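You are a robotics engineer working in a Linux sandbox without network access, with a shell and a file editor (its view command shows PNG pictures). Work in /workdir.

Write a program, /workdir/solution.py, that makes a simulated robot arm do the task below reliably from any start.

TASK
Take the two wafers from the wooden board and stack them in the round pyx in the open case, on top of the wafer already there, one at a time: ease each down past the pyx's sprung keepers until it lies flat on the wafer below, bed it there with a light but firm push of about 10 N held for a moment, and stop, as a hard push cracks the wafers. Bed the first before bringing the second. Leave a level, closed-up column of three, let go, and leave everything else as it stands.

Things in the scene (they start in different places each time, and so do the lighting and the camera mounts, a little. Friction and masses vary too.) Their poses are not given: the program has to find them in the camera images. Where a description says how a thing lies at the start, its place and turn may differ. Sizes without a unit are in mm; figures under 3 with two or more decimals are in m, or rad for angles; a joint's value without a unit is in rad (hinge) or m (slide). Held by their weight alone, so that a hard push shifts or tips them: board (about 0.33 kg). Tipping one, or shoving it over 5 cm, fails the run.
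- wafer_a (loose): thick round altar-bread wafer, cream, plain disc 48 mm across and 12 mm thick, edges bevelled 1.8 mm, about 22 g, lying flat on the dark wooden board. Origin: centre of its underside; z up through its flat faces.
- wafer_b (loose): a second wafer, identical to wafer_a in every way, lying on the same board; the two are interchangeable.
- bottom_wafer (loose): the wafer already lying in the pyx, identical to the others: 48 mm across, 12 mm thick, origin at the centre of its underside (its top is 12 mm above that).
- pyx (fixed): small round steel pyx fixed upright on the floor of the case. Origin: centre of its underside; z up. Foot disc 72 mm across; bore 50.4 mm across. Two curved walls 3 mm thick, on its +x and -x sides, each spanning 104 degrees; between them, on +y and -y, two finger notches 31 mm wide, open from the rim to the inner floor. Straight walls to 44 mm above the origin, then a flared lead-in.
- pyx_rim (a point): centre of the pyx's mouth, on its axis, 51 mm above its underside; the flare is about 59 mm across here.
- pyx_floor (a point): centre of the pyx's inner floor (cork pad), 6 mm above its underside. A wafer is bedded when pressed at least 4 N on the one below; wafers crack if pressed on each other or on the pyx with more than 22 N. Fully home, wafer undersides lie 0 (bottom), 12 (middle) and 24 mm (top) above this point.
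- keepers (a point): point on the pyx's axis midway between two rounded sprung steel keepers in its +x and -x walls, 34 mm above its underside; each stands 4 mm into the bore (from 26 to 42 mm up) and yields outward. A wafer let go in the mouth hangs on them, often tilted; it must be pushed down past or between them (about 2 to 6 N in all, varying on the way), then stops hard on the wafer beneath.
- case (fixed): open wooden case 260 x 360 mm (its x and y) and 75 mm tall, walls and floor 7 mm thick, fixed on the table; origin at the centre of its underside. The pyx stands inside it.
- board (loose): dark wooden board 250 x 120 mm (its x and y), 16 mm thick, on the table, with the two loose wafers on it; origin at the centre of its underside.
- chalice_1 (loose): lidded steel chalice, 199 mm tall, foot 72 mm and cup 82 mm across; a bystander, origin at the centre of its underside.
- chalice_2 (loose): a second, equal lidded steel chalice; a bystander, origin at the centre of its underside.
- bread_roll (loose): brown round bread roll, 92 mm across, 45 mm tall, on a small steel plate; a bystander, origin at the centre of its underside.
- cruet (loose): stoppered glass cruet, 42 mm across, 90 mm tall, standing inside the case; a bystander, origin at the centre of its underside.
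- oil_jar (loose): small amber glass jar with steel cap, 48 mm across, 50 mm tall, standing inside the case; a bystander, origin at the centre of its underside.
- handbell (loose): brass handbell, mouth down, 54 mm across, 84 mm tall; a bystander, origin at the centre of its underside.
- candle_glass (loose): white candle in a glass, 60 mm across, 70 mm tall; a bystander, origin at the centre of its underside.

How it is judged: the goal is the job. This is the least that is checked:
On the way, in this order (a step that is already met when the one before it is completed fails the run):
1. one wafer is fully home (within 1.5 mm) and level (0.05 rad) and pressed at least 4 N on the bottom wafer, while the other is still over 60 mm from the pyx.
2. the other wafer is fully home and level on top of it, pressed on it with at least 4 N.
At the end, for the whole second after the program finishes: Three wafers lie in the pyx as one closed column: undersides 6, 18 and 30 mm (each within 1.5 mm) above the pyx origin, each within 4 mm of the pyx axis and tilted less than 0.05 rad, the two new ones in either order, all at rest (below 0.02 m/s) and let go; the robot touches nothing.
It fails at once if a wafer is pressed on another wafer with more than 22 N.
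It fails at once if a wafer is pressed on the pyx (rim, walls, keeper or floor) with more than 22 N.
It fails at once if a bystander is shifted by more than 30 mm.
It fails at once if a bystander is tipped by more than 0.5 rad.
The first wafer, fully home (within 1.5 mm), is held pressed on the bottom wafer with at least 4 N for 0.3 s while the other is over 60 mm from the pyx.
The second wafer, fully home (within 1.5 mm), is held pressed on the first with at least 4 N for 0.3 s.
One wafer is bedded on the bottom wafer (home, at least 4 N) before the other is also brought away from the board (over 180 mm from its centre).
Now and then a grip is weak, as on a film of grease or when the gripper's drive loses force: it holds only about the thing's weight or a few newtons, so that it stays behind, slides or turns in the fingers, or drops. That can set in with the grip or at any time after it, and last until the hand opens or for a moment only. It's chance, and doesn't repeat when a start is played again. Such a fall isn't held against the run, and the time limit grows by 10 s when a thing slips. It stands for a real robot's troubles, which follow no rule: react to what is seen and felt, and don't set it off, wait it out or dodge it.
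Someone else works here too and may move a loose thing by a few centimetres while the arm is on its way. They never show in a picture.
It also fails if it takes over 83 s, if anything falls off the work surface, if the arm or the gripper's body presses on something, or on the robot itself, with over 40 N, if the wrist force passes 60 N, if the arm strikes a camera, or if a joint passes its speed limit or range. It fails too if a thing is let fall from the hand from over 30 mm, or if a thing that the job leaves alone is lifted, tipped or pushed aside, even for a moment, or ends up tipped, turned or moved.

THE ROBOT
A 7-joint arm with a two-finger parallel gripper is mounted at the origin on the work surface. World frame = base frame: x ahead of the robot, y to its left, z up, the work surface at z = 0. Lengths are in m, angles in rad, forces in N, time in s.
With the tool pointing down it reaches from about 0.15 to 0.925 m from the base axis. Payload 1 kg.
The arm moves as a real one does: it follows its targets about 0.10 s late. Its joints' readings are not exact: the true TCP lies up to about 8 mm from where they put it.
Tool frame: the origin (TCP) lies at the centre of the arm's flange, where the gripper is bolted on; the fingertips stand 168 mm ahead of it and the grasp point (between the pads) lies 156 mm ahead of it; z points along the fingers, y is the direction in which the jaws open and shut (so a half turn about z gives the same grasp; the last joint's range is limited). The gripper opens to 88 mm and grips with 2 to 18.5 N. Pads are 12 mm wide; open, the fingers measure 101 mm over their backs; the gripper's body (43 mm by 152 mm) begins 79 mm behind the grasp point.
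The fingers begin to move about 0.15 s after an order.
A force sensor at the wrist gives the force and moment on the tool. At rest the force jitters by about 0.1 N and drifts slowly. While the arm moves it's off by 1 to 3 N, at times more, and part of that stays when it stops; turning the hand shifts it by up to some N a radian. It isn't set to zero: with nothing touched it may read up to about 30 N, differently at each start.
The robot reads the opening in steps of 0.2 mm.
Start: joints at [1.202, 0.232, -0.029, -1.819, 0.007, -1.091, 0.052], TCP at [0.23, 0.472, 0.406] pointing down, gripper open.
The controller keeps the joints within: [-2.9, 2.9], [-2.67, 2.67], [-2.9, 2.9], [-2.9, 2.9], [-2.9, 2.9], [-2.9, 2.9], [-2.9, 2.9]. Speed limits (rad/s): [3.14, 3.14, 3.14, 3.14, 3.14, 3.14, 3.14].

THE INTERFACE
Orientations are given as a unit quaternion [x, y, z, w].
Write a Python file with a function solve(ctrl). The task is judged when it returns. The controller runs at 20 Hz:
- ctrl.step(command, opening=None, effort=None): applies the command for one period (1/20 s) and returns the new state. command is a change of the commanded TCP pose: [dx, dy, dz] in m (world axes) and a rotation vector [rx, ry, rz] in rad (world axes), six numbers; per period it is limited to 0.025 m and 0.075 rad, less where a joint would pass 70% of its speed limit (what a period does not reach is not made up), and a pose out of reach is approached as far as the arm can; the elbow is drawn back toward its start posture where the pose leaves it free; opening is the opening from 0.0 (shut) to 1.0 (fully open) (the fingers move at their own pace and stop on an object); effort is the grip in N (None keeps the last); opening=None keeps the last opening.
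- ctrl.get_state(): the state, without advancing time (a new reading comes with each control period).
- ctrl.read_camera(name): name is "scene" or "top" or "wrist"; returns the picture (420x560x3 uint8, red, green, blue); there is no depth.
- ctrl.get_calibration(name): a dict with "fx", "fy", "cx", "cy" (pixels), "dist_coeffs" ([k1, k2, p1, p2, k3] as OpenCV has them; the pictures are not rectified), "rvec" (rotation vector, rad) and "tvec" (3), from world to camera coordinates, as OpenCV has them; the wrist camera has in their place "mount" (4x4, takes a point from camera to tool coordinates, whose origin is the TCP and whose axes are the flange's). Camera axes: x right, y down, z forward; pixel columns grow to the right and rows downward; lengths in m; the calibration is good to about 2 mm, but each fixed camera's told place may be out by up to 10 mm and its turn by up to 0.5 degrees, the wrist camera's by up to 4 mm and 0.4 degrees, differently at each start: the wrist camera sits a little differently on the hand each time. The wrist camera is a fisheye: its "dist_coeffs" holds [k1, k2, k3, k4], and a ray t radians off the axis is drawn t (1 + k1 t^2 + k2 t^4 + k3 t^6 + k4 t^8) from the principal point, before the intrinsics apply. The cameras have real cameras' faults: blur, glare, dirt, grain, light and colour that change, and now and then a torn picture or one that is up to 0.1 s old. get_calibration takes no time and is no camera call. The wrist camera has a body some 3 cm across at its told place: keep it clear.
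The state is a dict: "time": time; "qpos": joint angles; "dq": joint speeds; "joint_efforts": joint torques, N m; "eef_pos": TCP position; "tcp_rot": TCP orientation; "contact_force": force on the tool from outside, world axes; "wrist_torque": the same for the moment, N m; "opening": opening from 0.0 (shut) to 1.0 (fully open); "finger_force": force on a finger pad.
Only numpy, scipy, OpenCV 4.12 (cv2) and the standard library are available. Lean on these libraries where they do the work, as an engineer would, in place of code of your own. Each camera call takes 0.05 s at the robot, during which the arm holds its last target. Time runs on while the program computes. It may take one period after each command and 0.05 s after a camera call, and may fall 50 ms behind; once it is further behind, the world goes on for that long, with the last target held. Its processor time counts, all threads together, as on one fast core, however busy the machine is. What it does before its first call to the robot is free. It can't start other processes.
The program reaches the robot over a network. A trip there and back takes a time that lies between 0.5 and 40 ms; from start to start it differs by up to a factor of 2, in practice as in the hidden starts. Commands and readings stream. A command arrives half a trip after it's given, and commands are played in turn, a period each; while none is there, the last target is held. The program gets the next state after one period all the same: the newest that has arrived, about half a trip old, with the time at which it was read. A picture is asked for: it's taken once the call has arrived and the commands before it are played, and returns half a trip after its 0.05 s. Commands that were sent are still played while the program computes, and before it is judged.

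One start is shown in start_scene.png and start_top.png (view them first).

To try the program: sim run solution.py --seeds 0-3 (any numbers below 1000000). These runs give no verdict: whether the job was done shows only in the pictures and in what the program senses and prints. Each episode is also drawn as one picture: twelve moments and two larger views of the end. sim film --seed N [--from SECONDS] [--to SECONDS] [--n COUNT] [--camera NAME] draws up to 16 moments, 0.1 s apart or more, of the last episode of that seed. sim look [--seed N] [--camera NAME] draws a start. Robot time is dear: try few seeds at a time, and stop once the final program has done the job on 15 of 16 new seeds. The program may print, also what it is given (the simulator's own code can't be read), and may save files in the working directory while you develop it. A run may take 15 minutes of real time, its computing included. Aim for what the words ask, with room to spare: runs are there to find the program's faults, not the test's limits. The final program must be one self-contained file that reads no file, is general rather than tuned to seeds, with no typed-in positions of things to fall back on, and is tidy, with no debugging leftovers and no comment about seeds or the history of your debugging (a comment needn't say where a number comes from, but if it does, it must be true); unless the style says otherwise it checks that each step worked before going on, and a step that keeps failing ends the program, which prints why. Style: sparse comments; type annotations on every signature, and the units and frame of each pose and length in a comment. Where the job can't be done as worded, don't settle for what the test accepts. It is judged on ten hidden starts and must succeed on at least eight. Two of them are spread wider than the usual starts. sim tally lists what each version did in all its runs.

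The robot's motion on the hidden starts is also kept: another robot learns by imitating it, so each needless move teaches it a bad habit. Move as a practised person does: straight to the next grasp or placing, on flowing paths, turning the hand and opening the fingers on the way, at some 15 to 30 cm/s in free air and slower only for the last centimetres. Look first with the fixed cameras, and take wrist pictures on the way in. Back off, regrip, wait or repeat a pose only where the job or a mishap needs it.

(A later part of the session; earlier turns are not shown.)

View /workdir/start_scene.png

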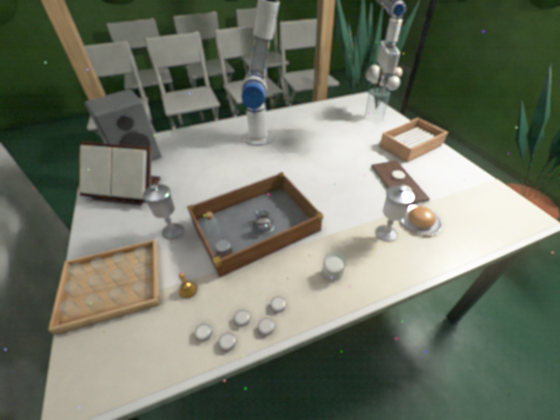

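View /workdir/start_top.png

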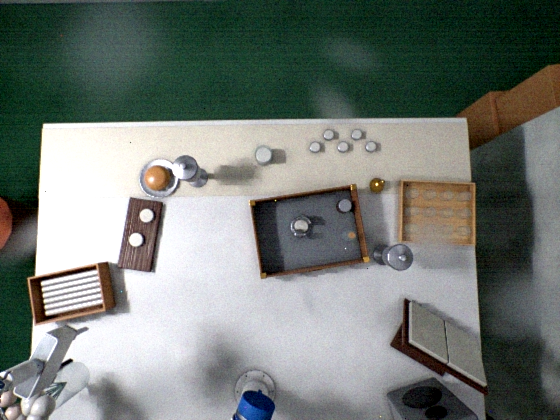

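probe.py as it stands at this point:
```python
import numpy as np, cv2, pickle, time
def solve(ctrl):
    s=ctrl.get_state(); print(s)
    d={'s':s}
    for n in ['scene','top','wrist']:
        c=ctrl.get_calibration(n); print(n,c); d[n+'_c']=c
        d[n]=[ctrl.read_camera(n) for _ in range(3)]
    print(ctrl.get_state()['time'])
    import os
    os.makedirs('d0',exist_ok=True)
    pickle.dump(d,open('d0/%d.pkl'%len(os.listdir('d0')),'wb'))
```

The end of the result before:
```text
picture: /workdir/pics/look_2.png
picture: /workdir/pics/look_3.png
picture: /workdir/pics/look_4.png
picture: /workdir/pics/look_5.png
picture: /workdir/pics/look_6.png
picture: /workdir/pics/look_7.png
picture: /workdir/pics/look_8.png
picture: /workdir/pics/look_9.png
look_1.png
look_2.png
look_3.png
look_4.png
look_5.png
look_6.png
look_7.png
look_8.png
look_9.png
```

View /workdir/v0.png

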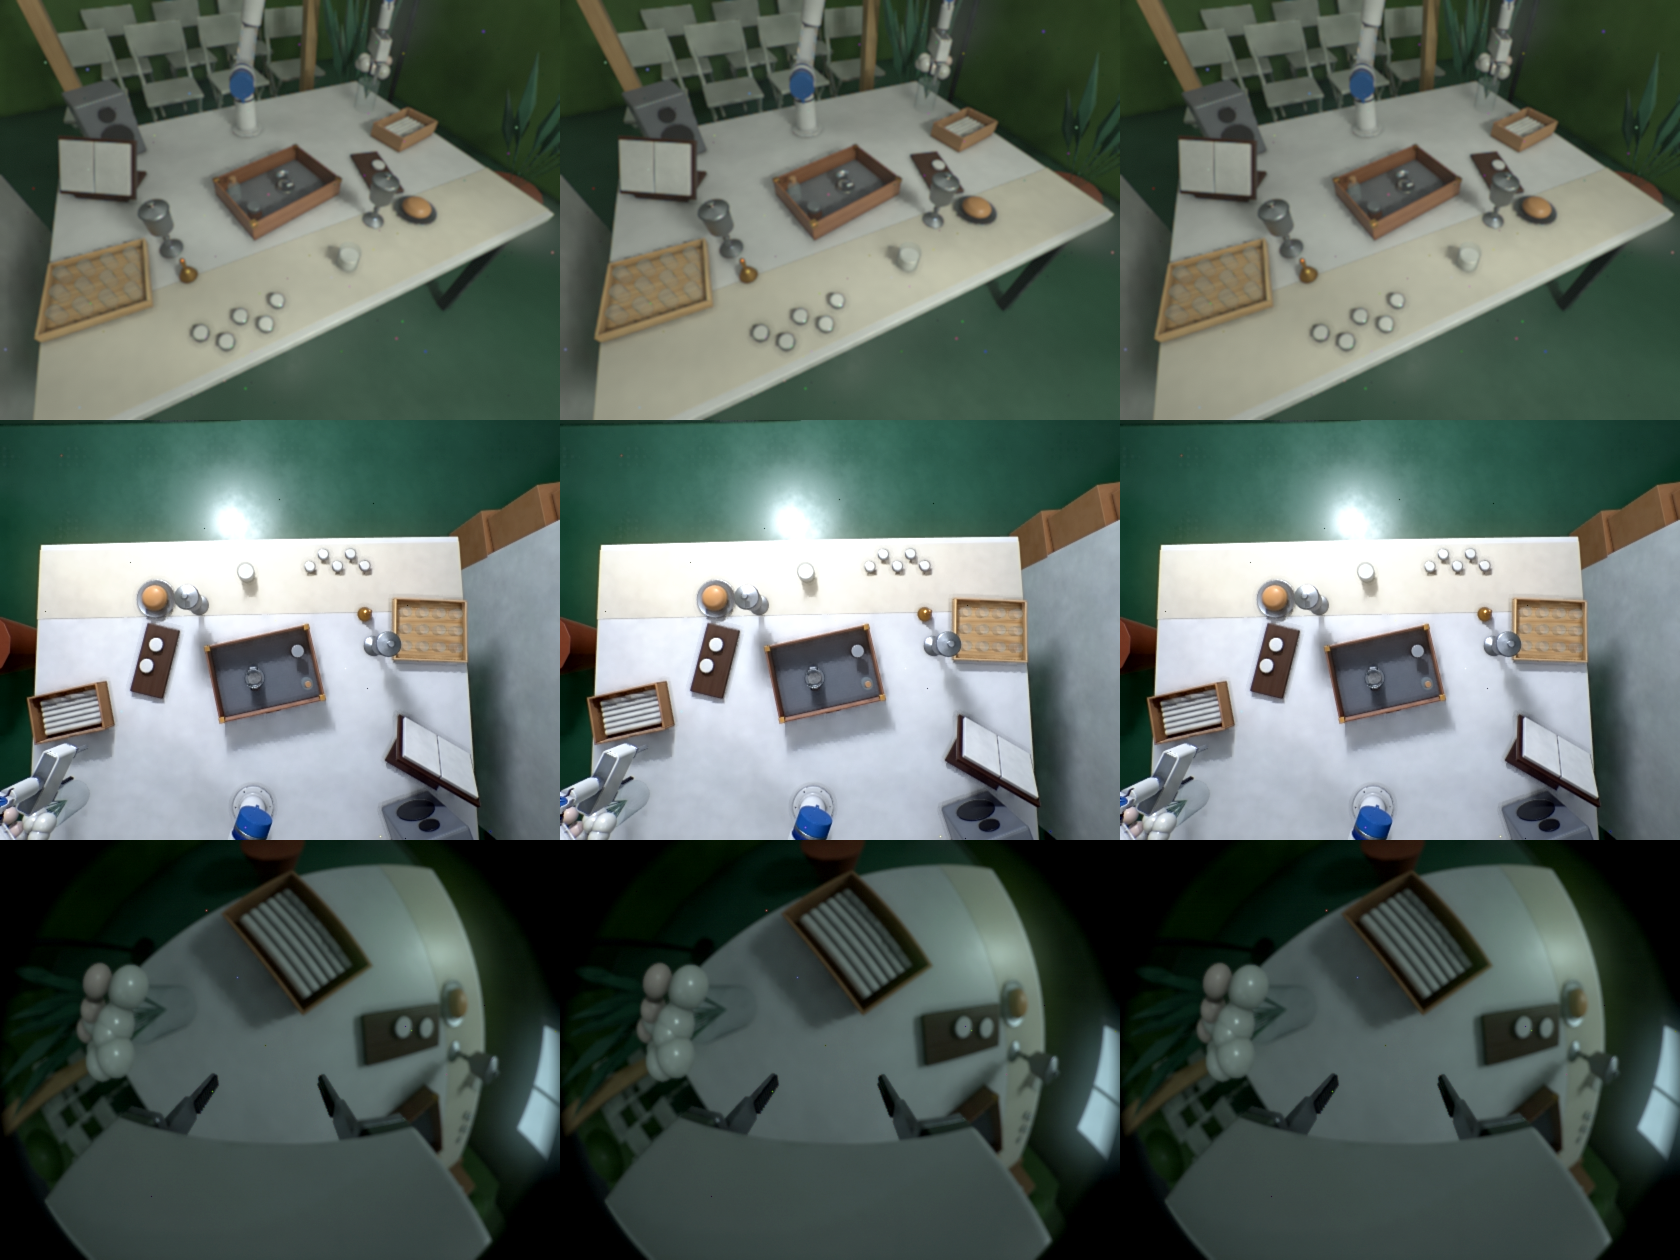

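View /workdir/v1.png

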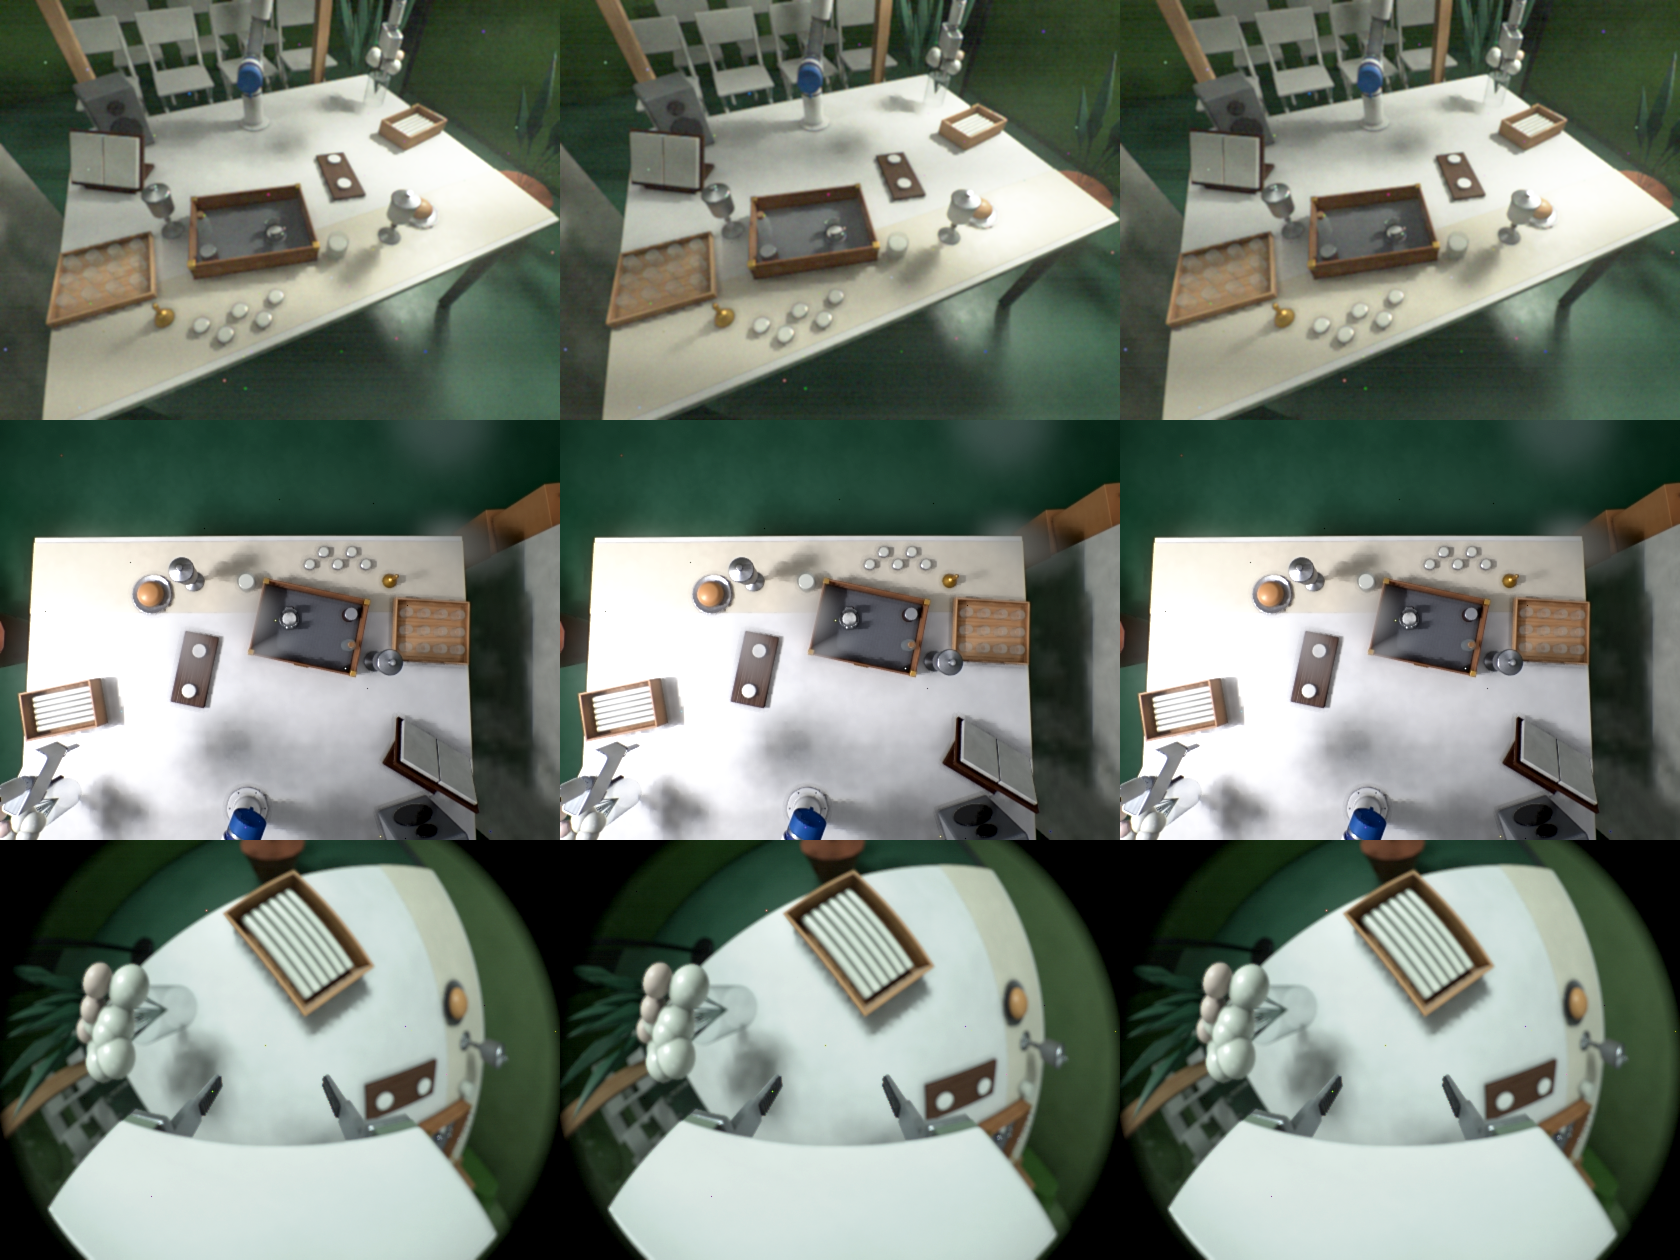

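```bash
cd /workdir; for s in 8 9 10 11 12 13 14 15 16 17 18 19 20 21 22 23; do sim look --seed $s --camera top >/dev/null; done; python3 -c "
import cv2,numpy as np
I=[cv2.imread(f'pics/look_{i}.png') for i in range(2,26)]
print(I[0].shape)
I=[i[100:400,20:520] for i in I]
cv2.imwrite('v0.png',np.vstack([np.hstack(I[k:k+4]) for k in range(0,24,4)]))
"
```

View /workdir/v0.png

```text
(420, 560, 3)
```

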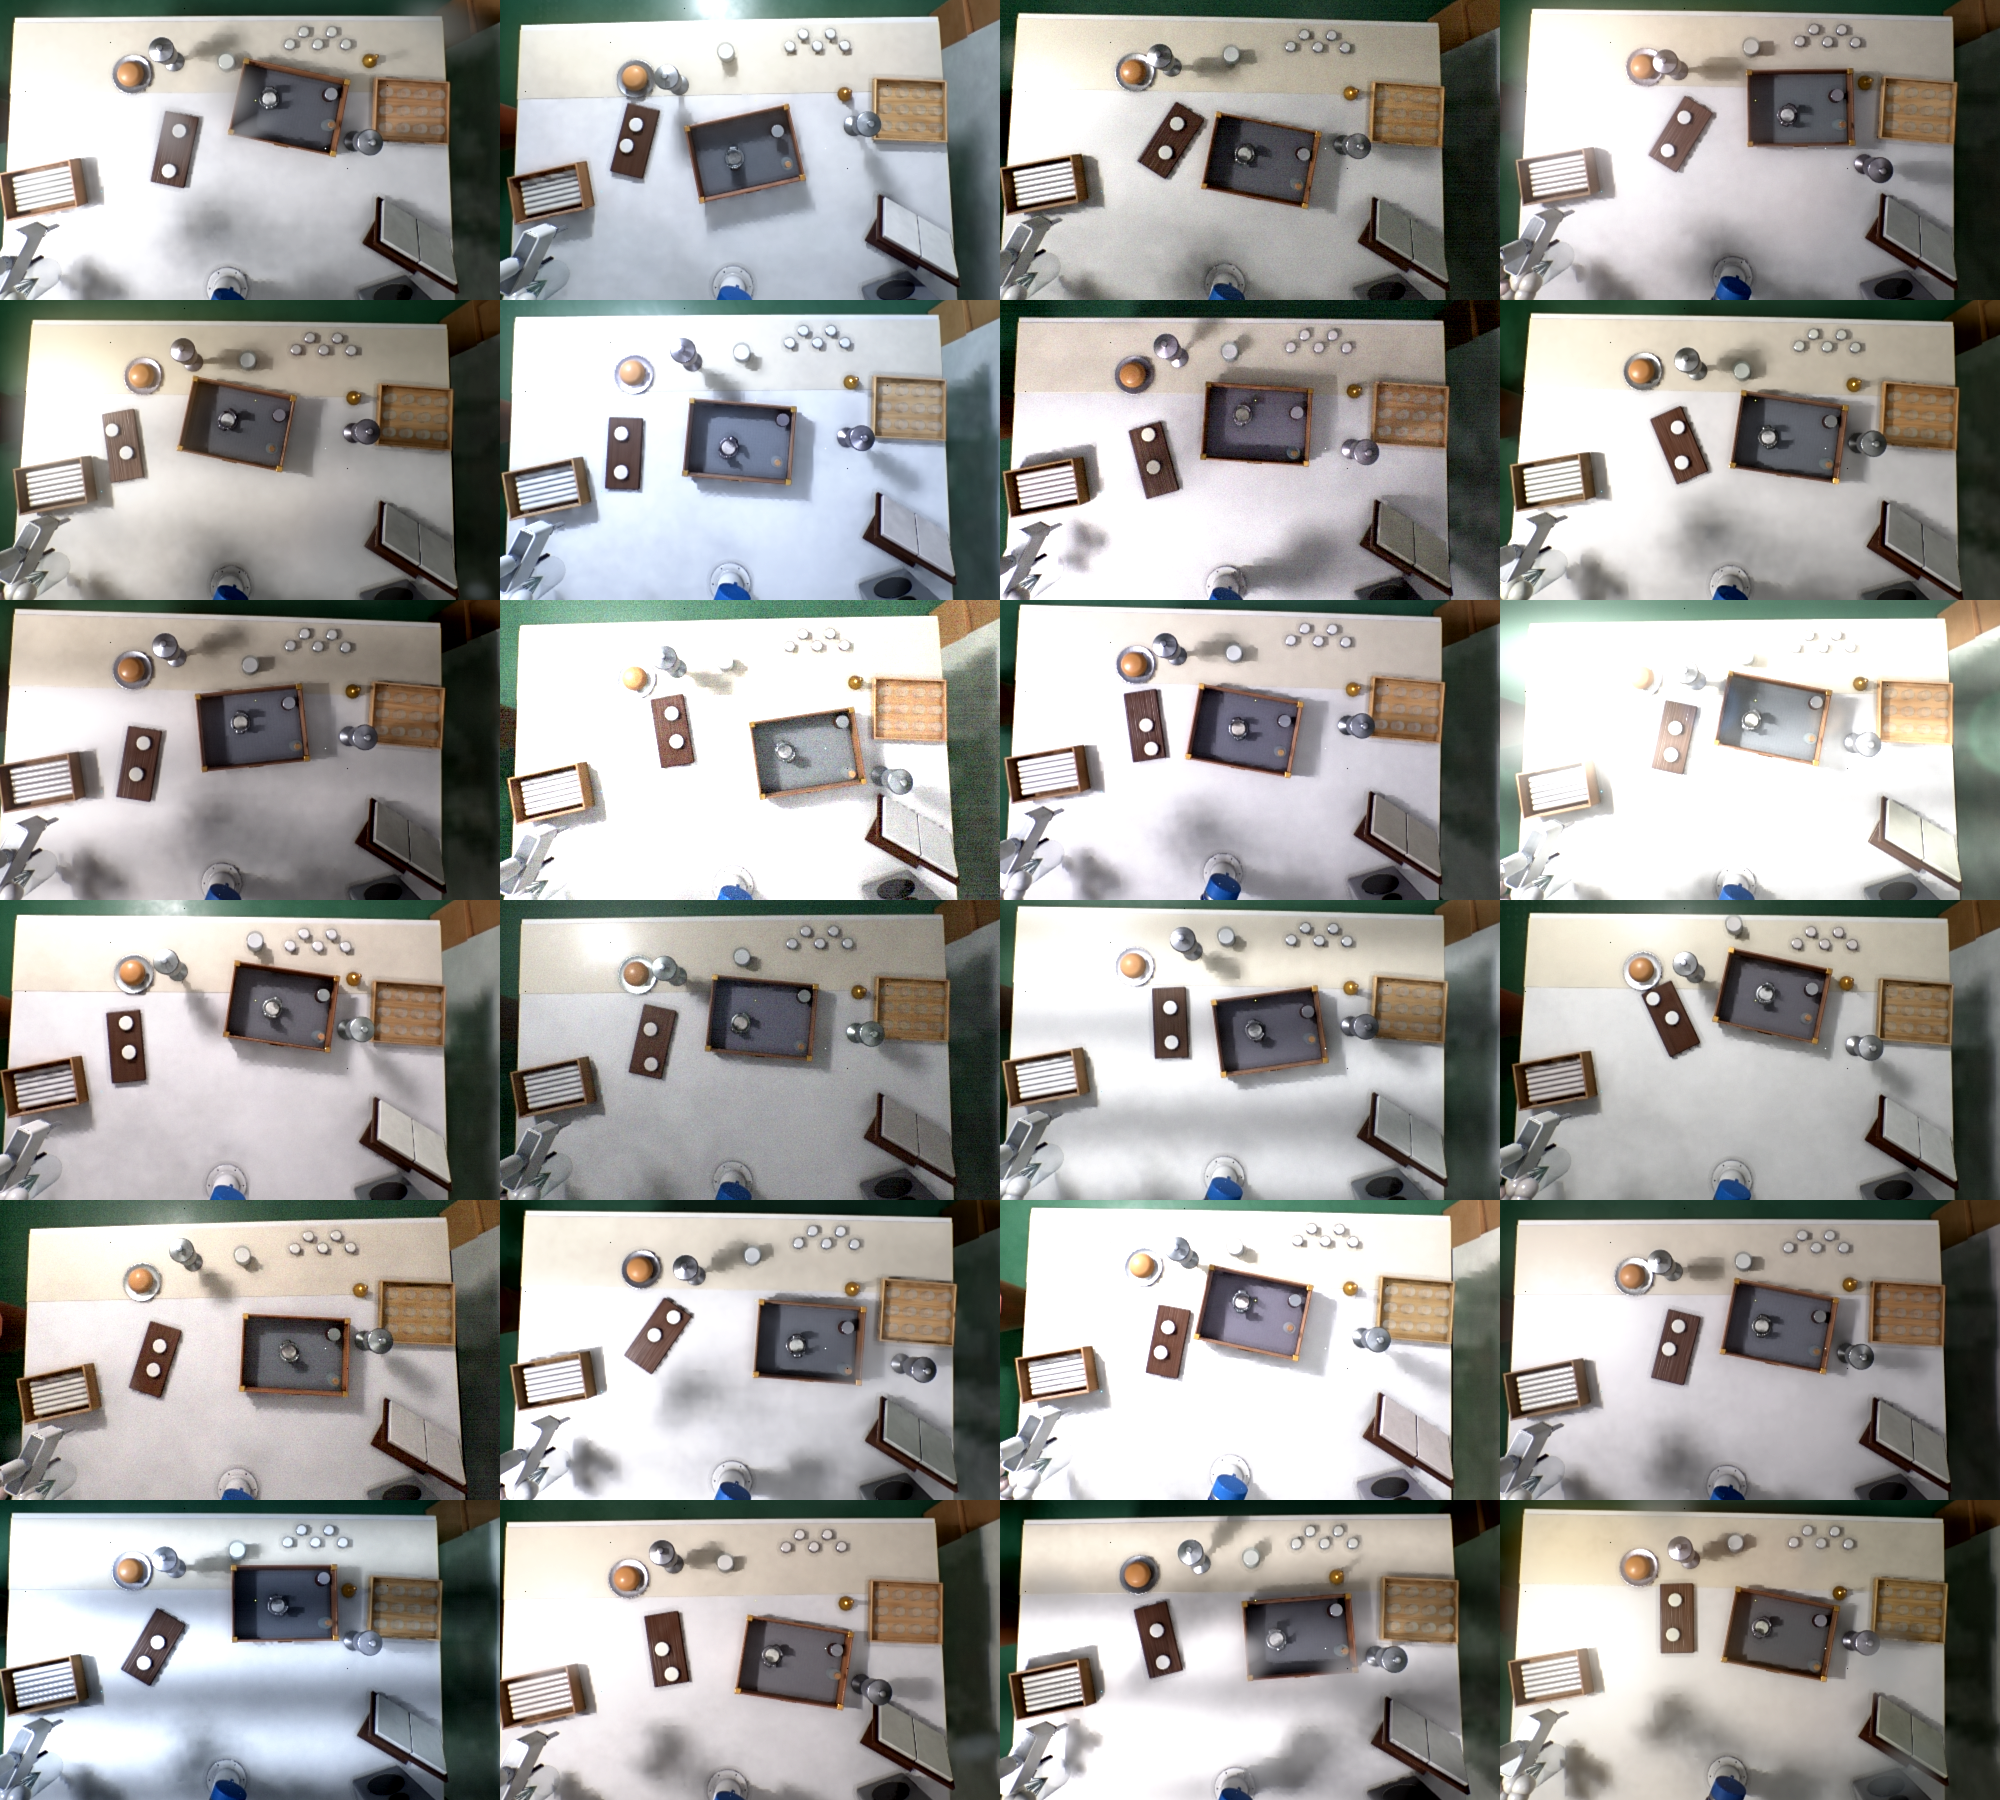

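```bash
cd /workdir; python3 -c "
import cv2,numpy as np
P=[(269,98),(735,158),(1245,154),(1787,114),(228,418),(728,446),(1242,413),(1768,437),(240,721),(785,749),(1238,727),(1752,720),(272,1007),(740,1022),(1255,1030),(1765,993),(289,1351),(796,1344),(1241,1301),(1762,1325),(279,1605),(772,1655),(1276,1638),(1767,1627)]
v=cv2.imread('v0.png')
I=[cv2.resize(v[y-50:y+50,x-50:x+50],None,fx=3.2,fy=3.2,interpolation=cv2.INTER_CUBIC) for x,y in P]
cv2.imwrite('v1.png',np.vstack([np.hstack(I[k:k+6]) for k in range(0,24,6)]))
"
cat > probe.py <<'E'
import numpy as np, cv2, pickle, time, os
from scipy.spatial.transform import Rotation as R
def solve(ctrl):
    s=ctrl.get_state()
    d={'s':s,'w':[],'log':[]}
    for n in ['scene','top','wrist']:
        c=ctrl.get_calibration(n); d[n+'_c']=c
        d[n]=[ctrl.read_camera(n) for _ in range(1)]
    c=d['top_c']
    def ray(u,v,z):
        K=np.array([[c['fx'],0,c['cx']],[0,c['fy'],c['cy']],[0,0,1]])
        p=cv2.undistortPoints(np.array([[[u,v]]],float),K,c['dist_coeffs'])[0,0]
        Rm=cv2.Rodrigues(c['rvec'])[0]; o=-Rm.T@c['tvec']; r=Rm.T@np.r_[p,1]
        return o+r*(z-o[2])/r[2]
    w=ray(189,271,.028); p=ray(289,198,.03); print(w,p)
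    cmd=[s['eef_pos'].copy(),R.from_quat(s['tcp_rot'])]
    def step(*a):
        s=ctrl.step(*a); d['log'].append((cmd[0].copy(),s)); return s
    def go(t,yaw,v=.2,op=None):
        R1=R.from_euler('z',yaw)*R.from_euler('x',np.pi); p0,R0=cmd[0].copy(),cmd[1]
        rv=(R1*R0.inv()).as_rotvec()
        n=int(max(np.linalg.norm(t-p0)/v*20*1.3,np.linalg.norm(rv)/.04,6))
        for k in range(1,n+1):
            u=k/n;u=u*u*(3-2*u)
            pp=p0+(t-p0)*u; rr=R.from_rotvec(rv*u)*R0
            dd=np.r_[pp-cmd[0],(rr*cmd[1].inv()).as_rotvec()]; cmd[0],cmd[1]=pp,rr
            step(dd,op)
        for k in range(6): step(np.zeros(6))
        im=ctrl.read_camera('wrist'); s=ctrl.get_state(); d['w'].append((im,s)); print(s['time'],s['eef_pos']-t,s['qpos'].round(2),s['contact_force'],s['opening'])
    for h in (.15,.09,.05): go(np.r_[w[:2],.168+h],-.1)
    go(np.r_[w[:2],.168+.12],-.1,op=.55)
    go(np.r_[p[:2]+[0,.08],.168+.12],-.2)
    for h in (.12,.09,.07): go(np.r_[p[:2],.168+h],-.2)
    d['top2']=ctrl.read_camera('top');d['scene2']=ctrl.read_camera('scene')
    go(np.r_[p[:2],.168+.07],-.2,op=0)
    pickle.dump(d,open('p1.pkl','wb'))
E
sim run probe.py --seeds 0
```

View /workdir/v1.png

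```text
seed 0: ran (11.81 s)
  peaks (forces smoothed over 0.04 s; joint_speed as a share of its limit): {'wrist_N': 0.77, 'joint_speed': 0.18}
  printed:
    [0.40452922 0.1998073  0.028     ] [ 0.65129811 -0.14434238  0.03      ]
    2.6917 [0.00015292 0.00028371 0.00019808] [ 0.78  0.25 -0.29 -2.05  0.09 -0.86  0.54] [ 4.34667839  4.1800862  -9.42331906] 0.9997957330912391
    3.4083 [0.00036696 0.00031009 0.00083336] [ 0.72  0.34 -0.22 -2.1   0.11 -0.71  0.52] [ 3.87829904  3.92809868 -9.18168108] 0.9997957330912391
    4.075 [0.0003052  0.00023444 0.0005615 ] [ 0.67  0.4  -0.17 -2.13  0.12 -0.61  0.52] [ 4.09297713  4.27121577 -9.06269104] 0.9997957330912391
    4.8833 [4.17045802e-05 1.91325899e-04 6.94518472e-04] [ 0.68  0.28 -0.17 -2.09  0.06 -0.78  0.57] [ 4.22129226  4.11901108 -9.36059935] 0.5491488878801634
    7.5417 [0.00077111 0.00051335 0.00012236] [ 0.01  0.58 -0.08 -1.6   0.05 -0.96  0.11] [ 4.61928238  4.430615   -9.35390474] 0.5491488878801634
    8.4 [0.00048127 0.00097734 0.00069945] [-0.13  0.59 -0.05 -1.57  0.04 -0.98  0.  ] [ 4.12201277  3.72947178 -9.05258816] 0.5491488878801634
    9.0667 [ 3.51682769e-04  8.14978005e-05 -2.96218319e-04] [-0.15  0.62 -0.03 -1.6   0.02 -0.92  0.01] [ 3.91340524  3.65566585 -9.29412276] 0.5491488878801634
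    9.7333 [2.27512315e-04 9.49414611e-05 1.83059737e-04] [-0.16  0.64 -0.02 -1.61  0.01 -0.89  0.02] [ 4.30119127  3.77923026 -9.32978756] 0.5491488878801634
    10.5083 [0.00012652 0.0001273  0.00070929] [-0.17  0.64 -0.01 -1.61  0.01 -0.89  0.02] [ 4.40377718  3.88266619 -9.09955917] 0.00492510213345438
seed 0 drawn, picture: /workdir/pics/film_3_0.png
1 run
```

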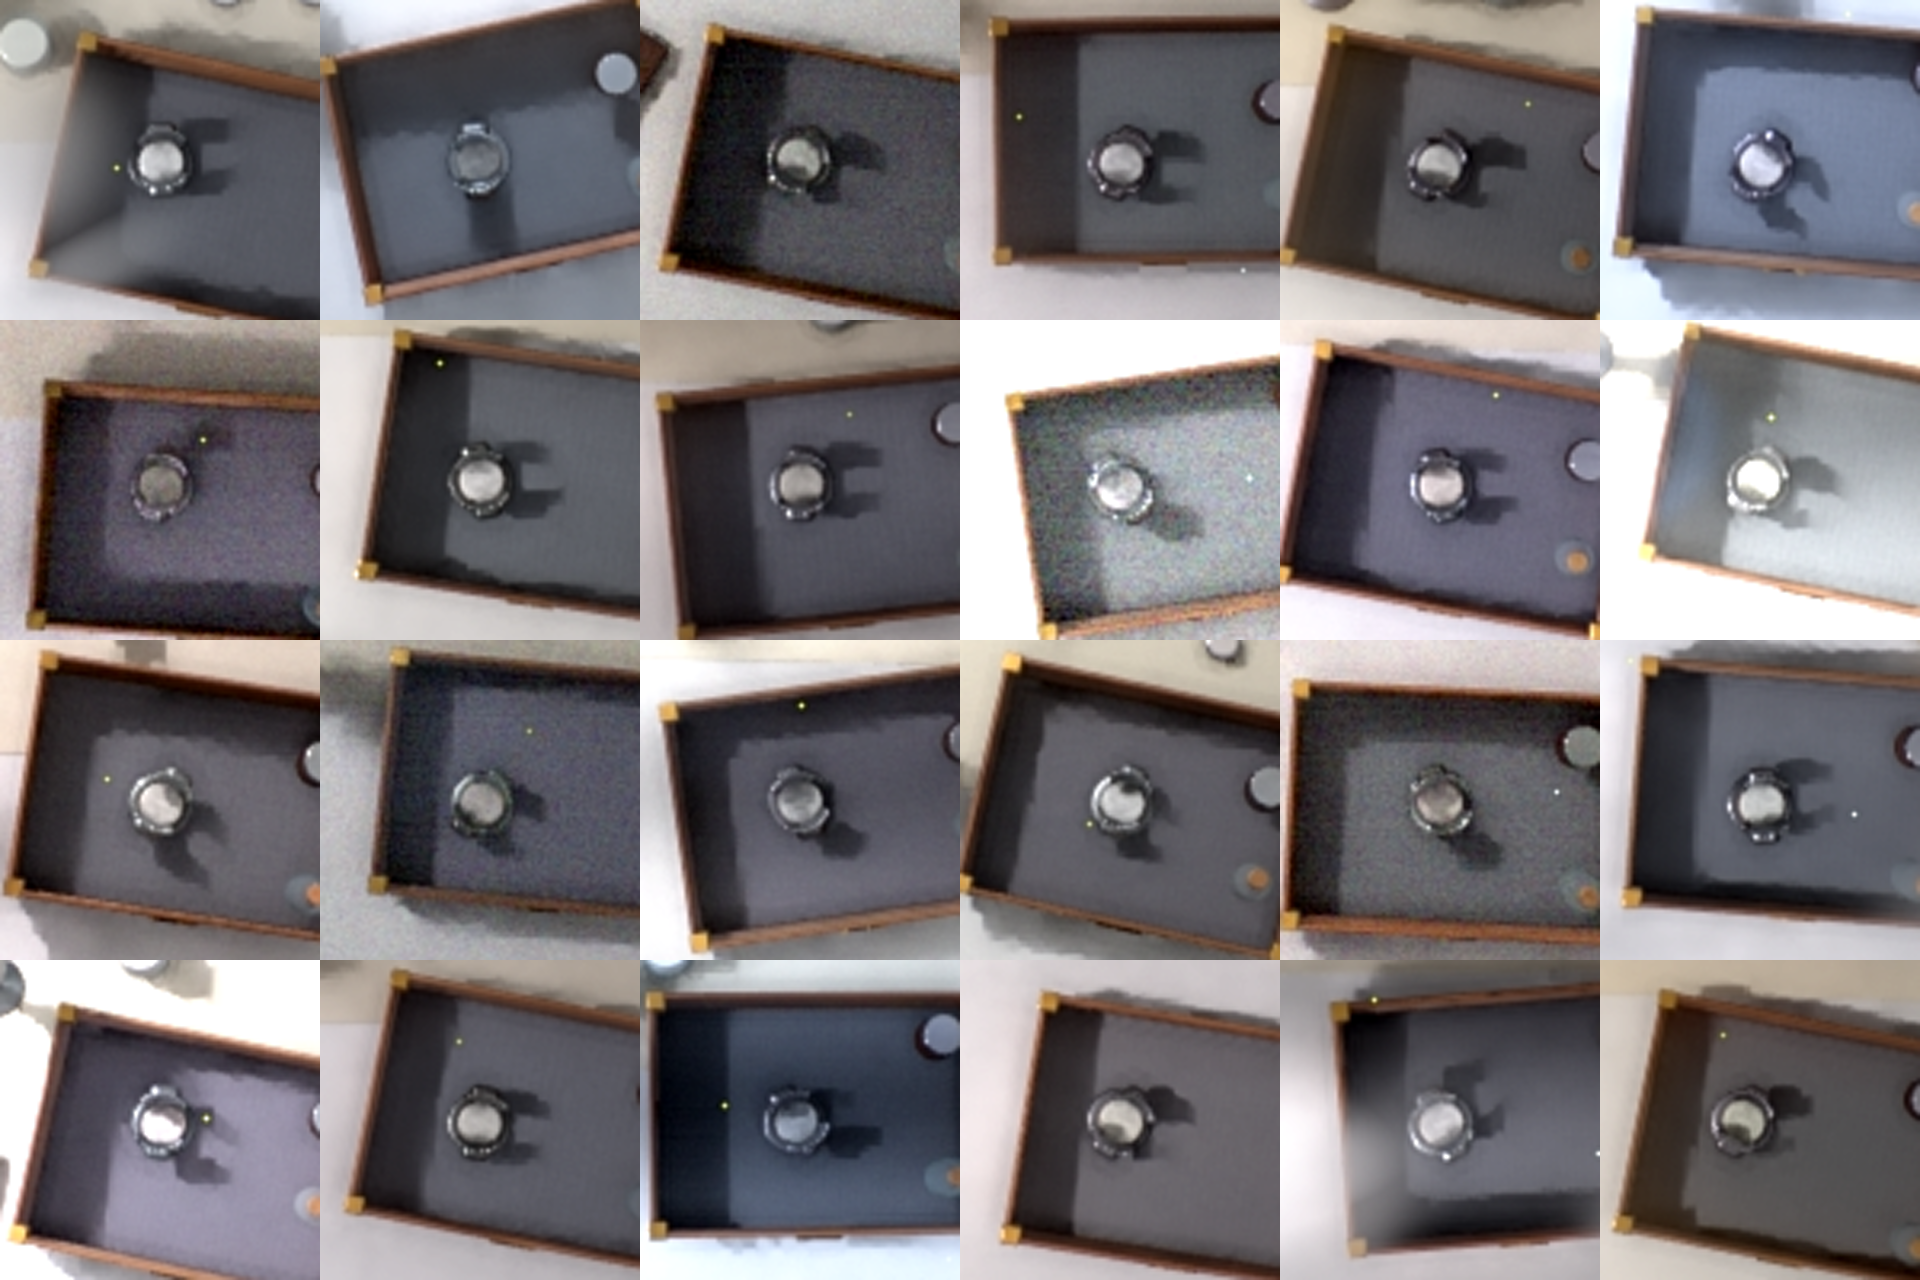

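```bash
cd /workdir; python3 -c "
import pickle,cv2,numpy as np
d=pickle.load(open('p1.pkl','rb'))
I=[w[0] for w in d['w']]
cv2.imwrite('v0.png',np.vstack([np.hstack(I[k:k+3]) for k in (0,3,6)])[:,:,::-1])
I=[cv2.resize(i[150:330,190:370],None,fx=3.5,fy=3.5,interpolation=cv2.INTER_CUBIC) for i in [I[2]]+I[4:]]
cv2.imwrite('v1.png',np.vstack([np.hstack(I[k:k+3]) for k in (0,3)])[:,:,::-1])
for c,s in d['log'][:60:2]: print(round(s['time'],3),(c-s['eef_pos']).round(4),s['contact_force'].round(2))
"
```

View /workdir/v0.png

View /workdir/v1.png

View /workdir/pics/film_3_0.png

```text
0.225 [ 0.0003 -0.0004 -0.0002] [ 3.14  5.54 -9.34]
0.325 [ 0.0024 -0.0038 -0.0012] [ 2.75  5.66 -8.88]
0.425 [ 0.0048 -0.0074 -0.0021] [ 2.13  5.72 -8.65]
0.525 [ 0.0062 -0.0096 -0.003 ] [  2.71   5.89 -10.32]
0.625 [ 0.0073 -0.0114 -0.0039] [ 2.1   6.06 -9.65]
0.725 [ 0.0083 -0.0131 -0.0047] [ 2.12  4.7  -9.34]
0.825 [ 0.0092 -0.0146 -0.0053] [ 2.17  5.24 -9.02]
0.925 [ 0.01   -0.0159 -0.0058] [  3.06   5.2  -10.28]
1.025 [ 0.0107 -0.017  -0.0062] [ 5.11  6.38 -9.27]
1.125 [ 0.0112 -0.0177 -0.0065] [ 3.35  6.1  -9.22]
1.225 [ 0.0115 -0.0181 -0.0066] [ 3.94  5.41 -9.3 ]
1.325 [ 0.0116 -0.0181 -0.0068] [ 2.71  5.34 -9.6 ]
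1.425 [ 0.0116 -0.0177 -0.0075] [  4.01   4.74 -10.7 ]
1.525 [ 0.0113 -0.0171 -0.0076] [ 3.22  5.63 -8.82]
1.625 [ 0.0107 -0.0164 -0.007 ] [ 4.19  5.82 -8.15]
1.725 [ 0.0099 -0.0153 -0.0063] [ 4.59  5.58 -9.73]
1.825 [ 0.0089 -0.0138 -0.0057] [ 4.21  4.78 -9.03]
1.925 [ 0.0077 -0.0121 -0.0049] [ 5.39  4.84 -9.35]
2.025 [ 0.0063 -0.0101 -0.0041] [ 4.91  4.65 -9.83]
2.125 [ 0.0047 -0.0077 -0.0032] [ 3.57  4.43 -9.3 ]
2.225 [ 0.003  -0.0049 -0.0023] [ 3.62  4.09 -9.06]
2.325 [ 0.0007 -0.0009 -0.0014] [ 4.51  4.3  -9.14]
2.425 [-0.0004  0.0008 -0.0007] [ 4.11  4.21 -9.57]
2.525 [-0.0004  0.0001  0.    ] [ 4.04  4.01 -9.41]
2.625 [-0.0002 -0.0002 -0.    ] [ 4.48  3.93 -9.38]
2.792 [-0.0003 -0.0003 -0.0116] [ 4.34  4.44 -9.04]
2.892 [-0.0007 -0.0004 -0.0254] [ 4.36  3.17 -7.94]
2.992 [-0.0003 -0.0003 -0.0225] [ 4.14  2.84 -9.16]
3.092 [ 0.0005  0.0001 -0.006 ] [ 4.33  5.38 -9.69]
3.192 [ 0.0004  0.0001 -0.0007] [ 4.23  3.75 -9.4 ]
```

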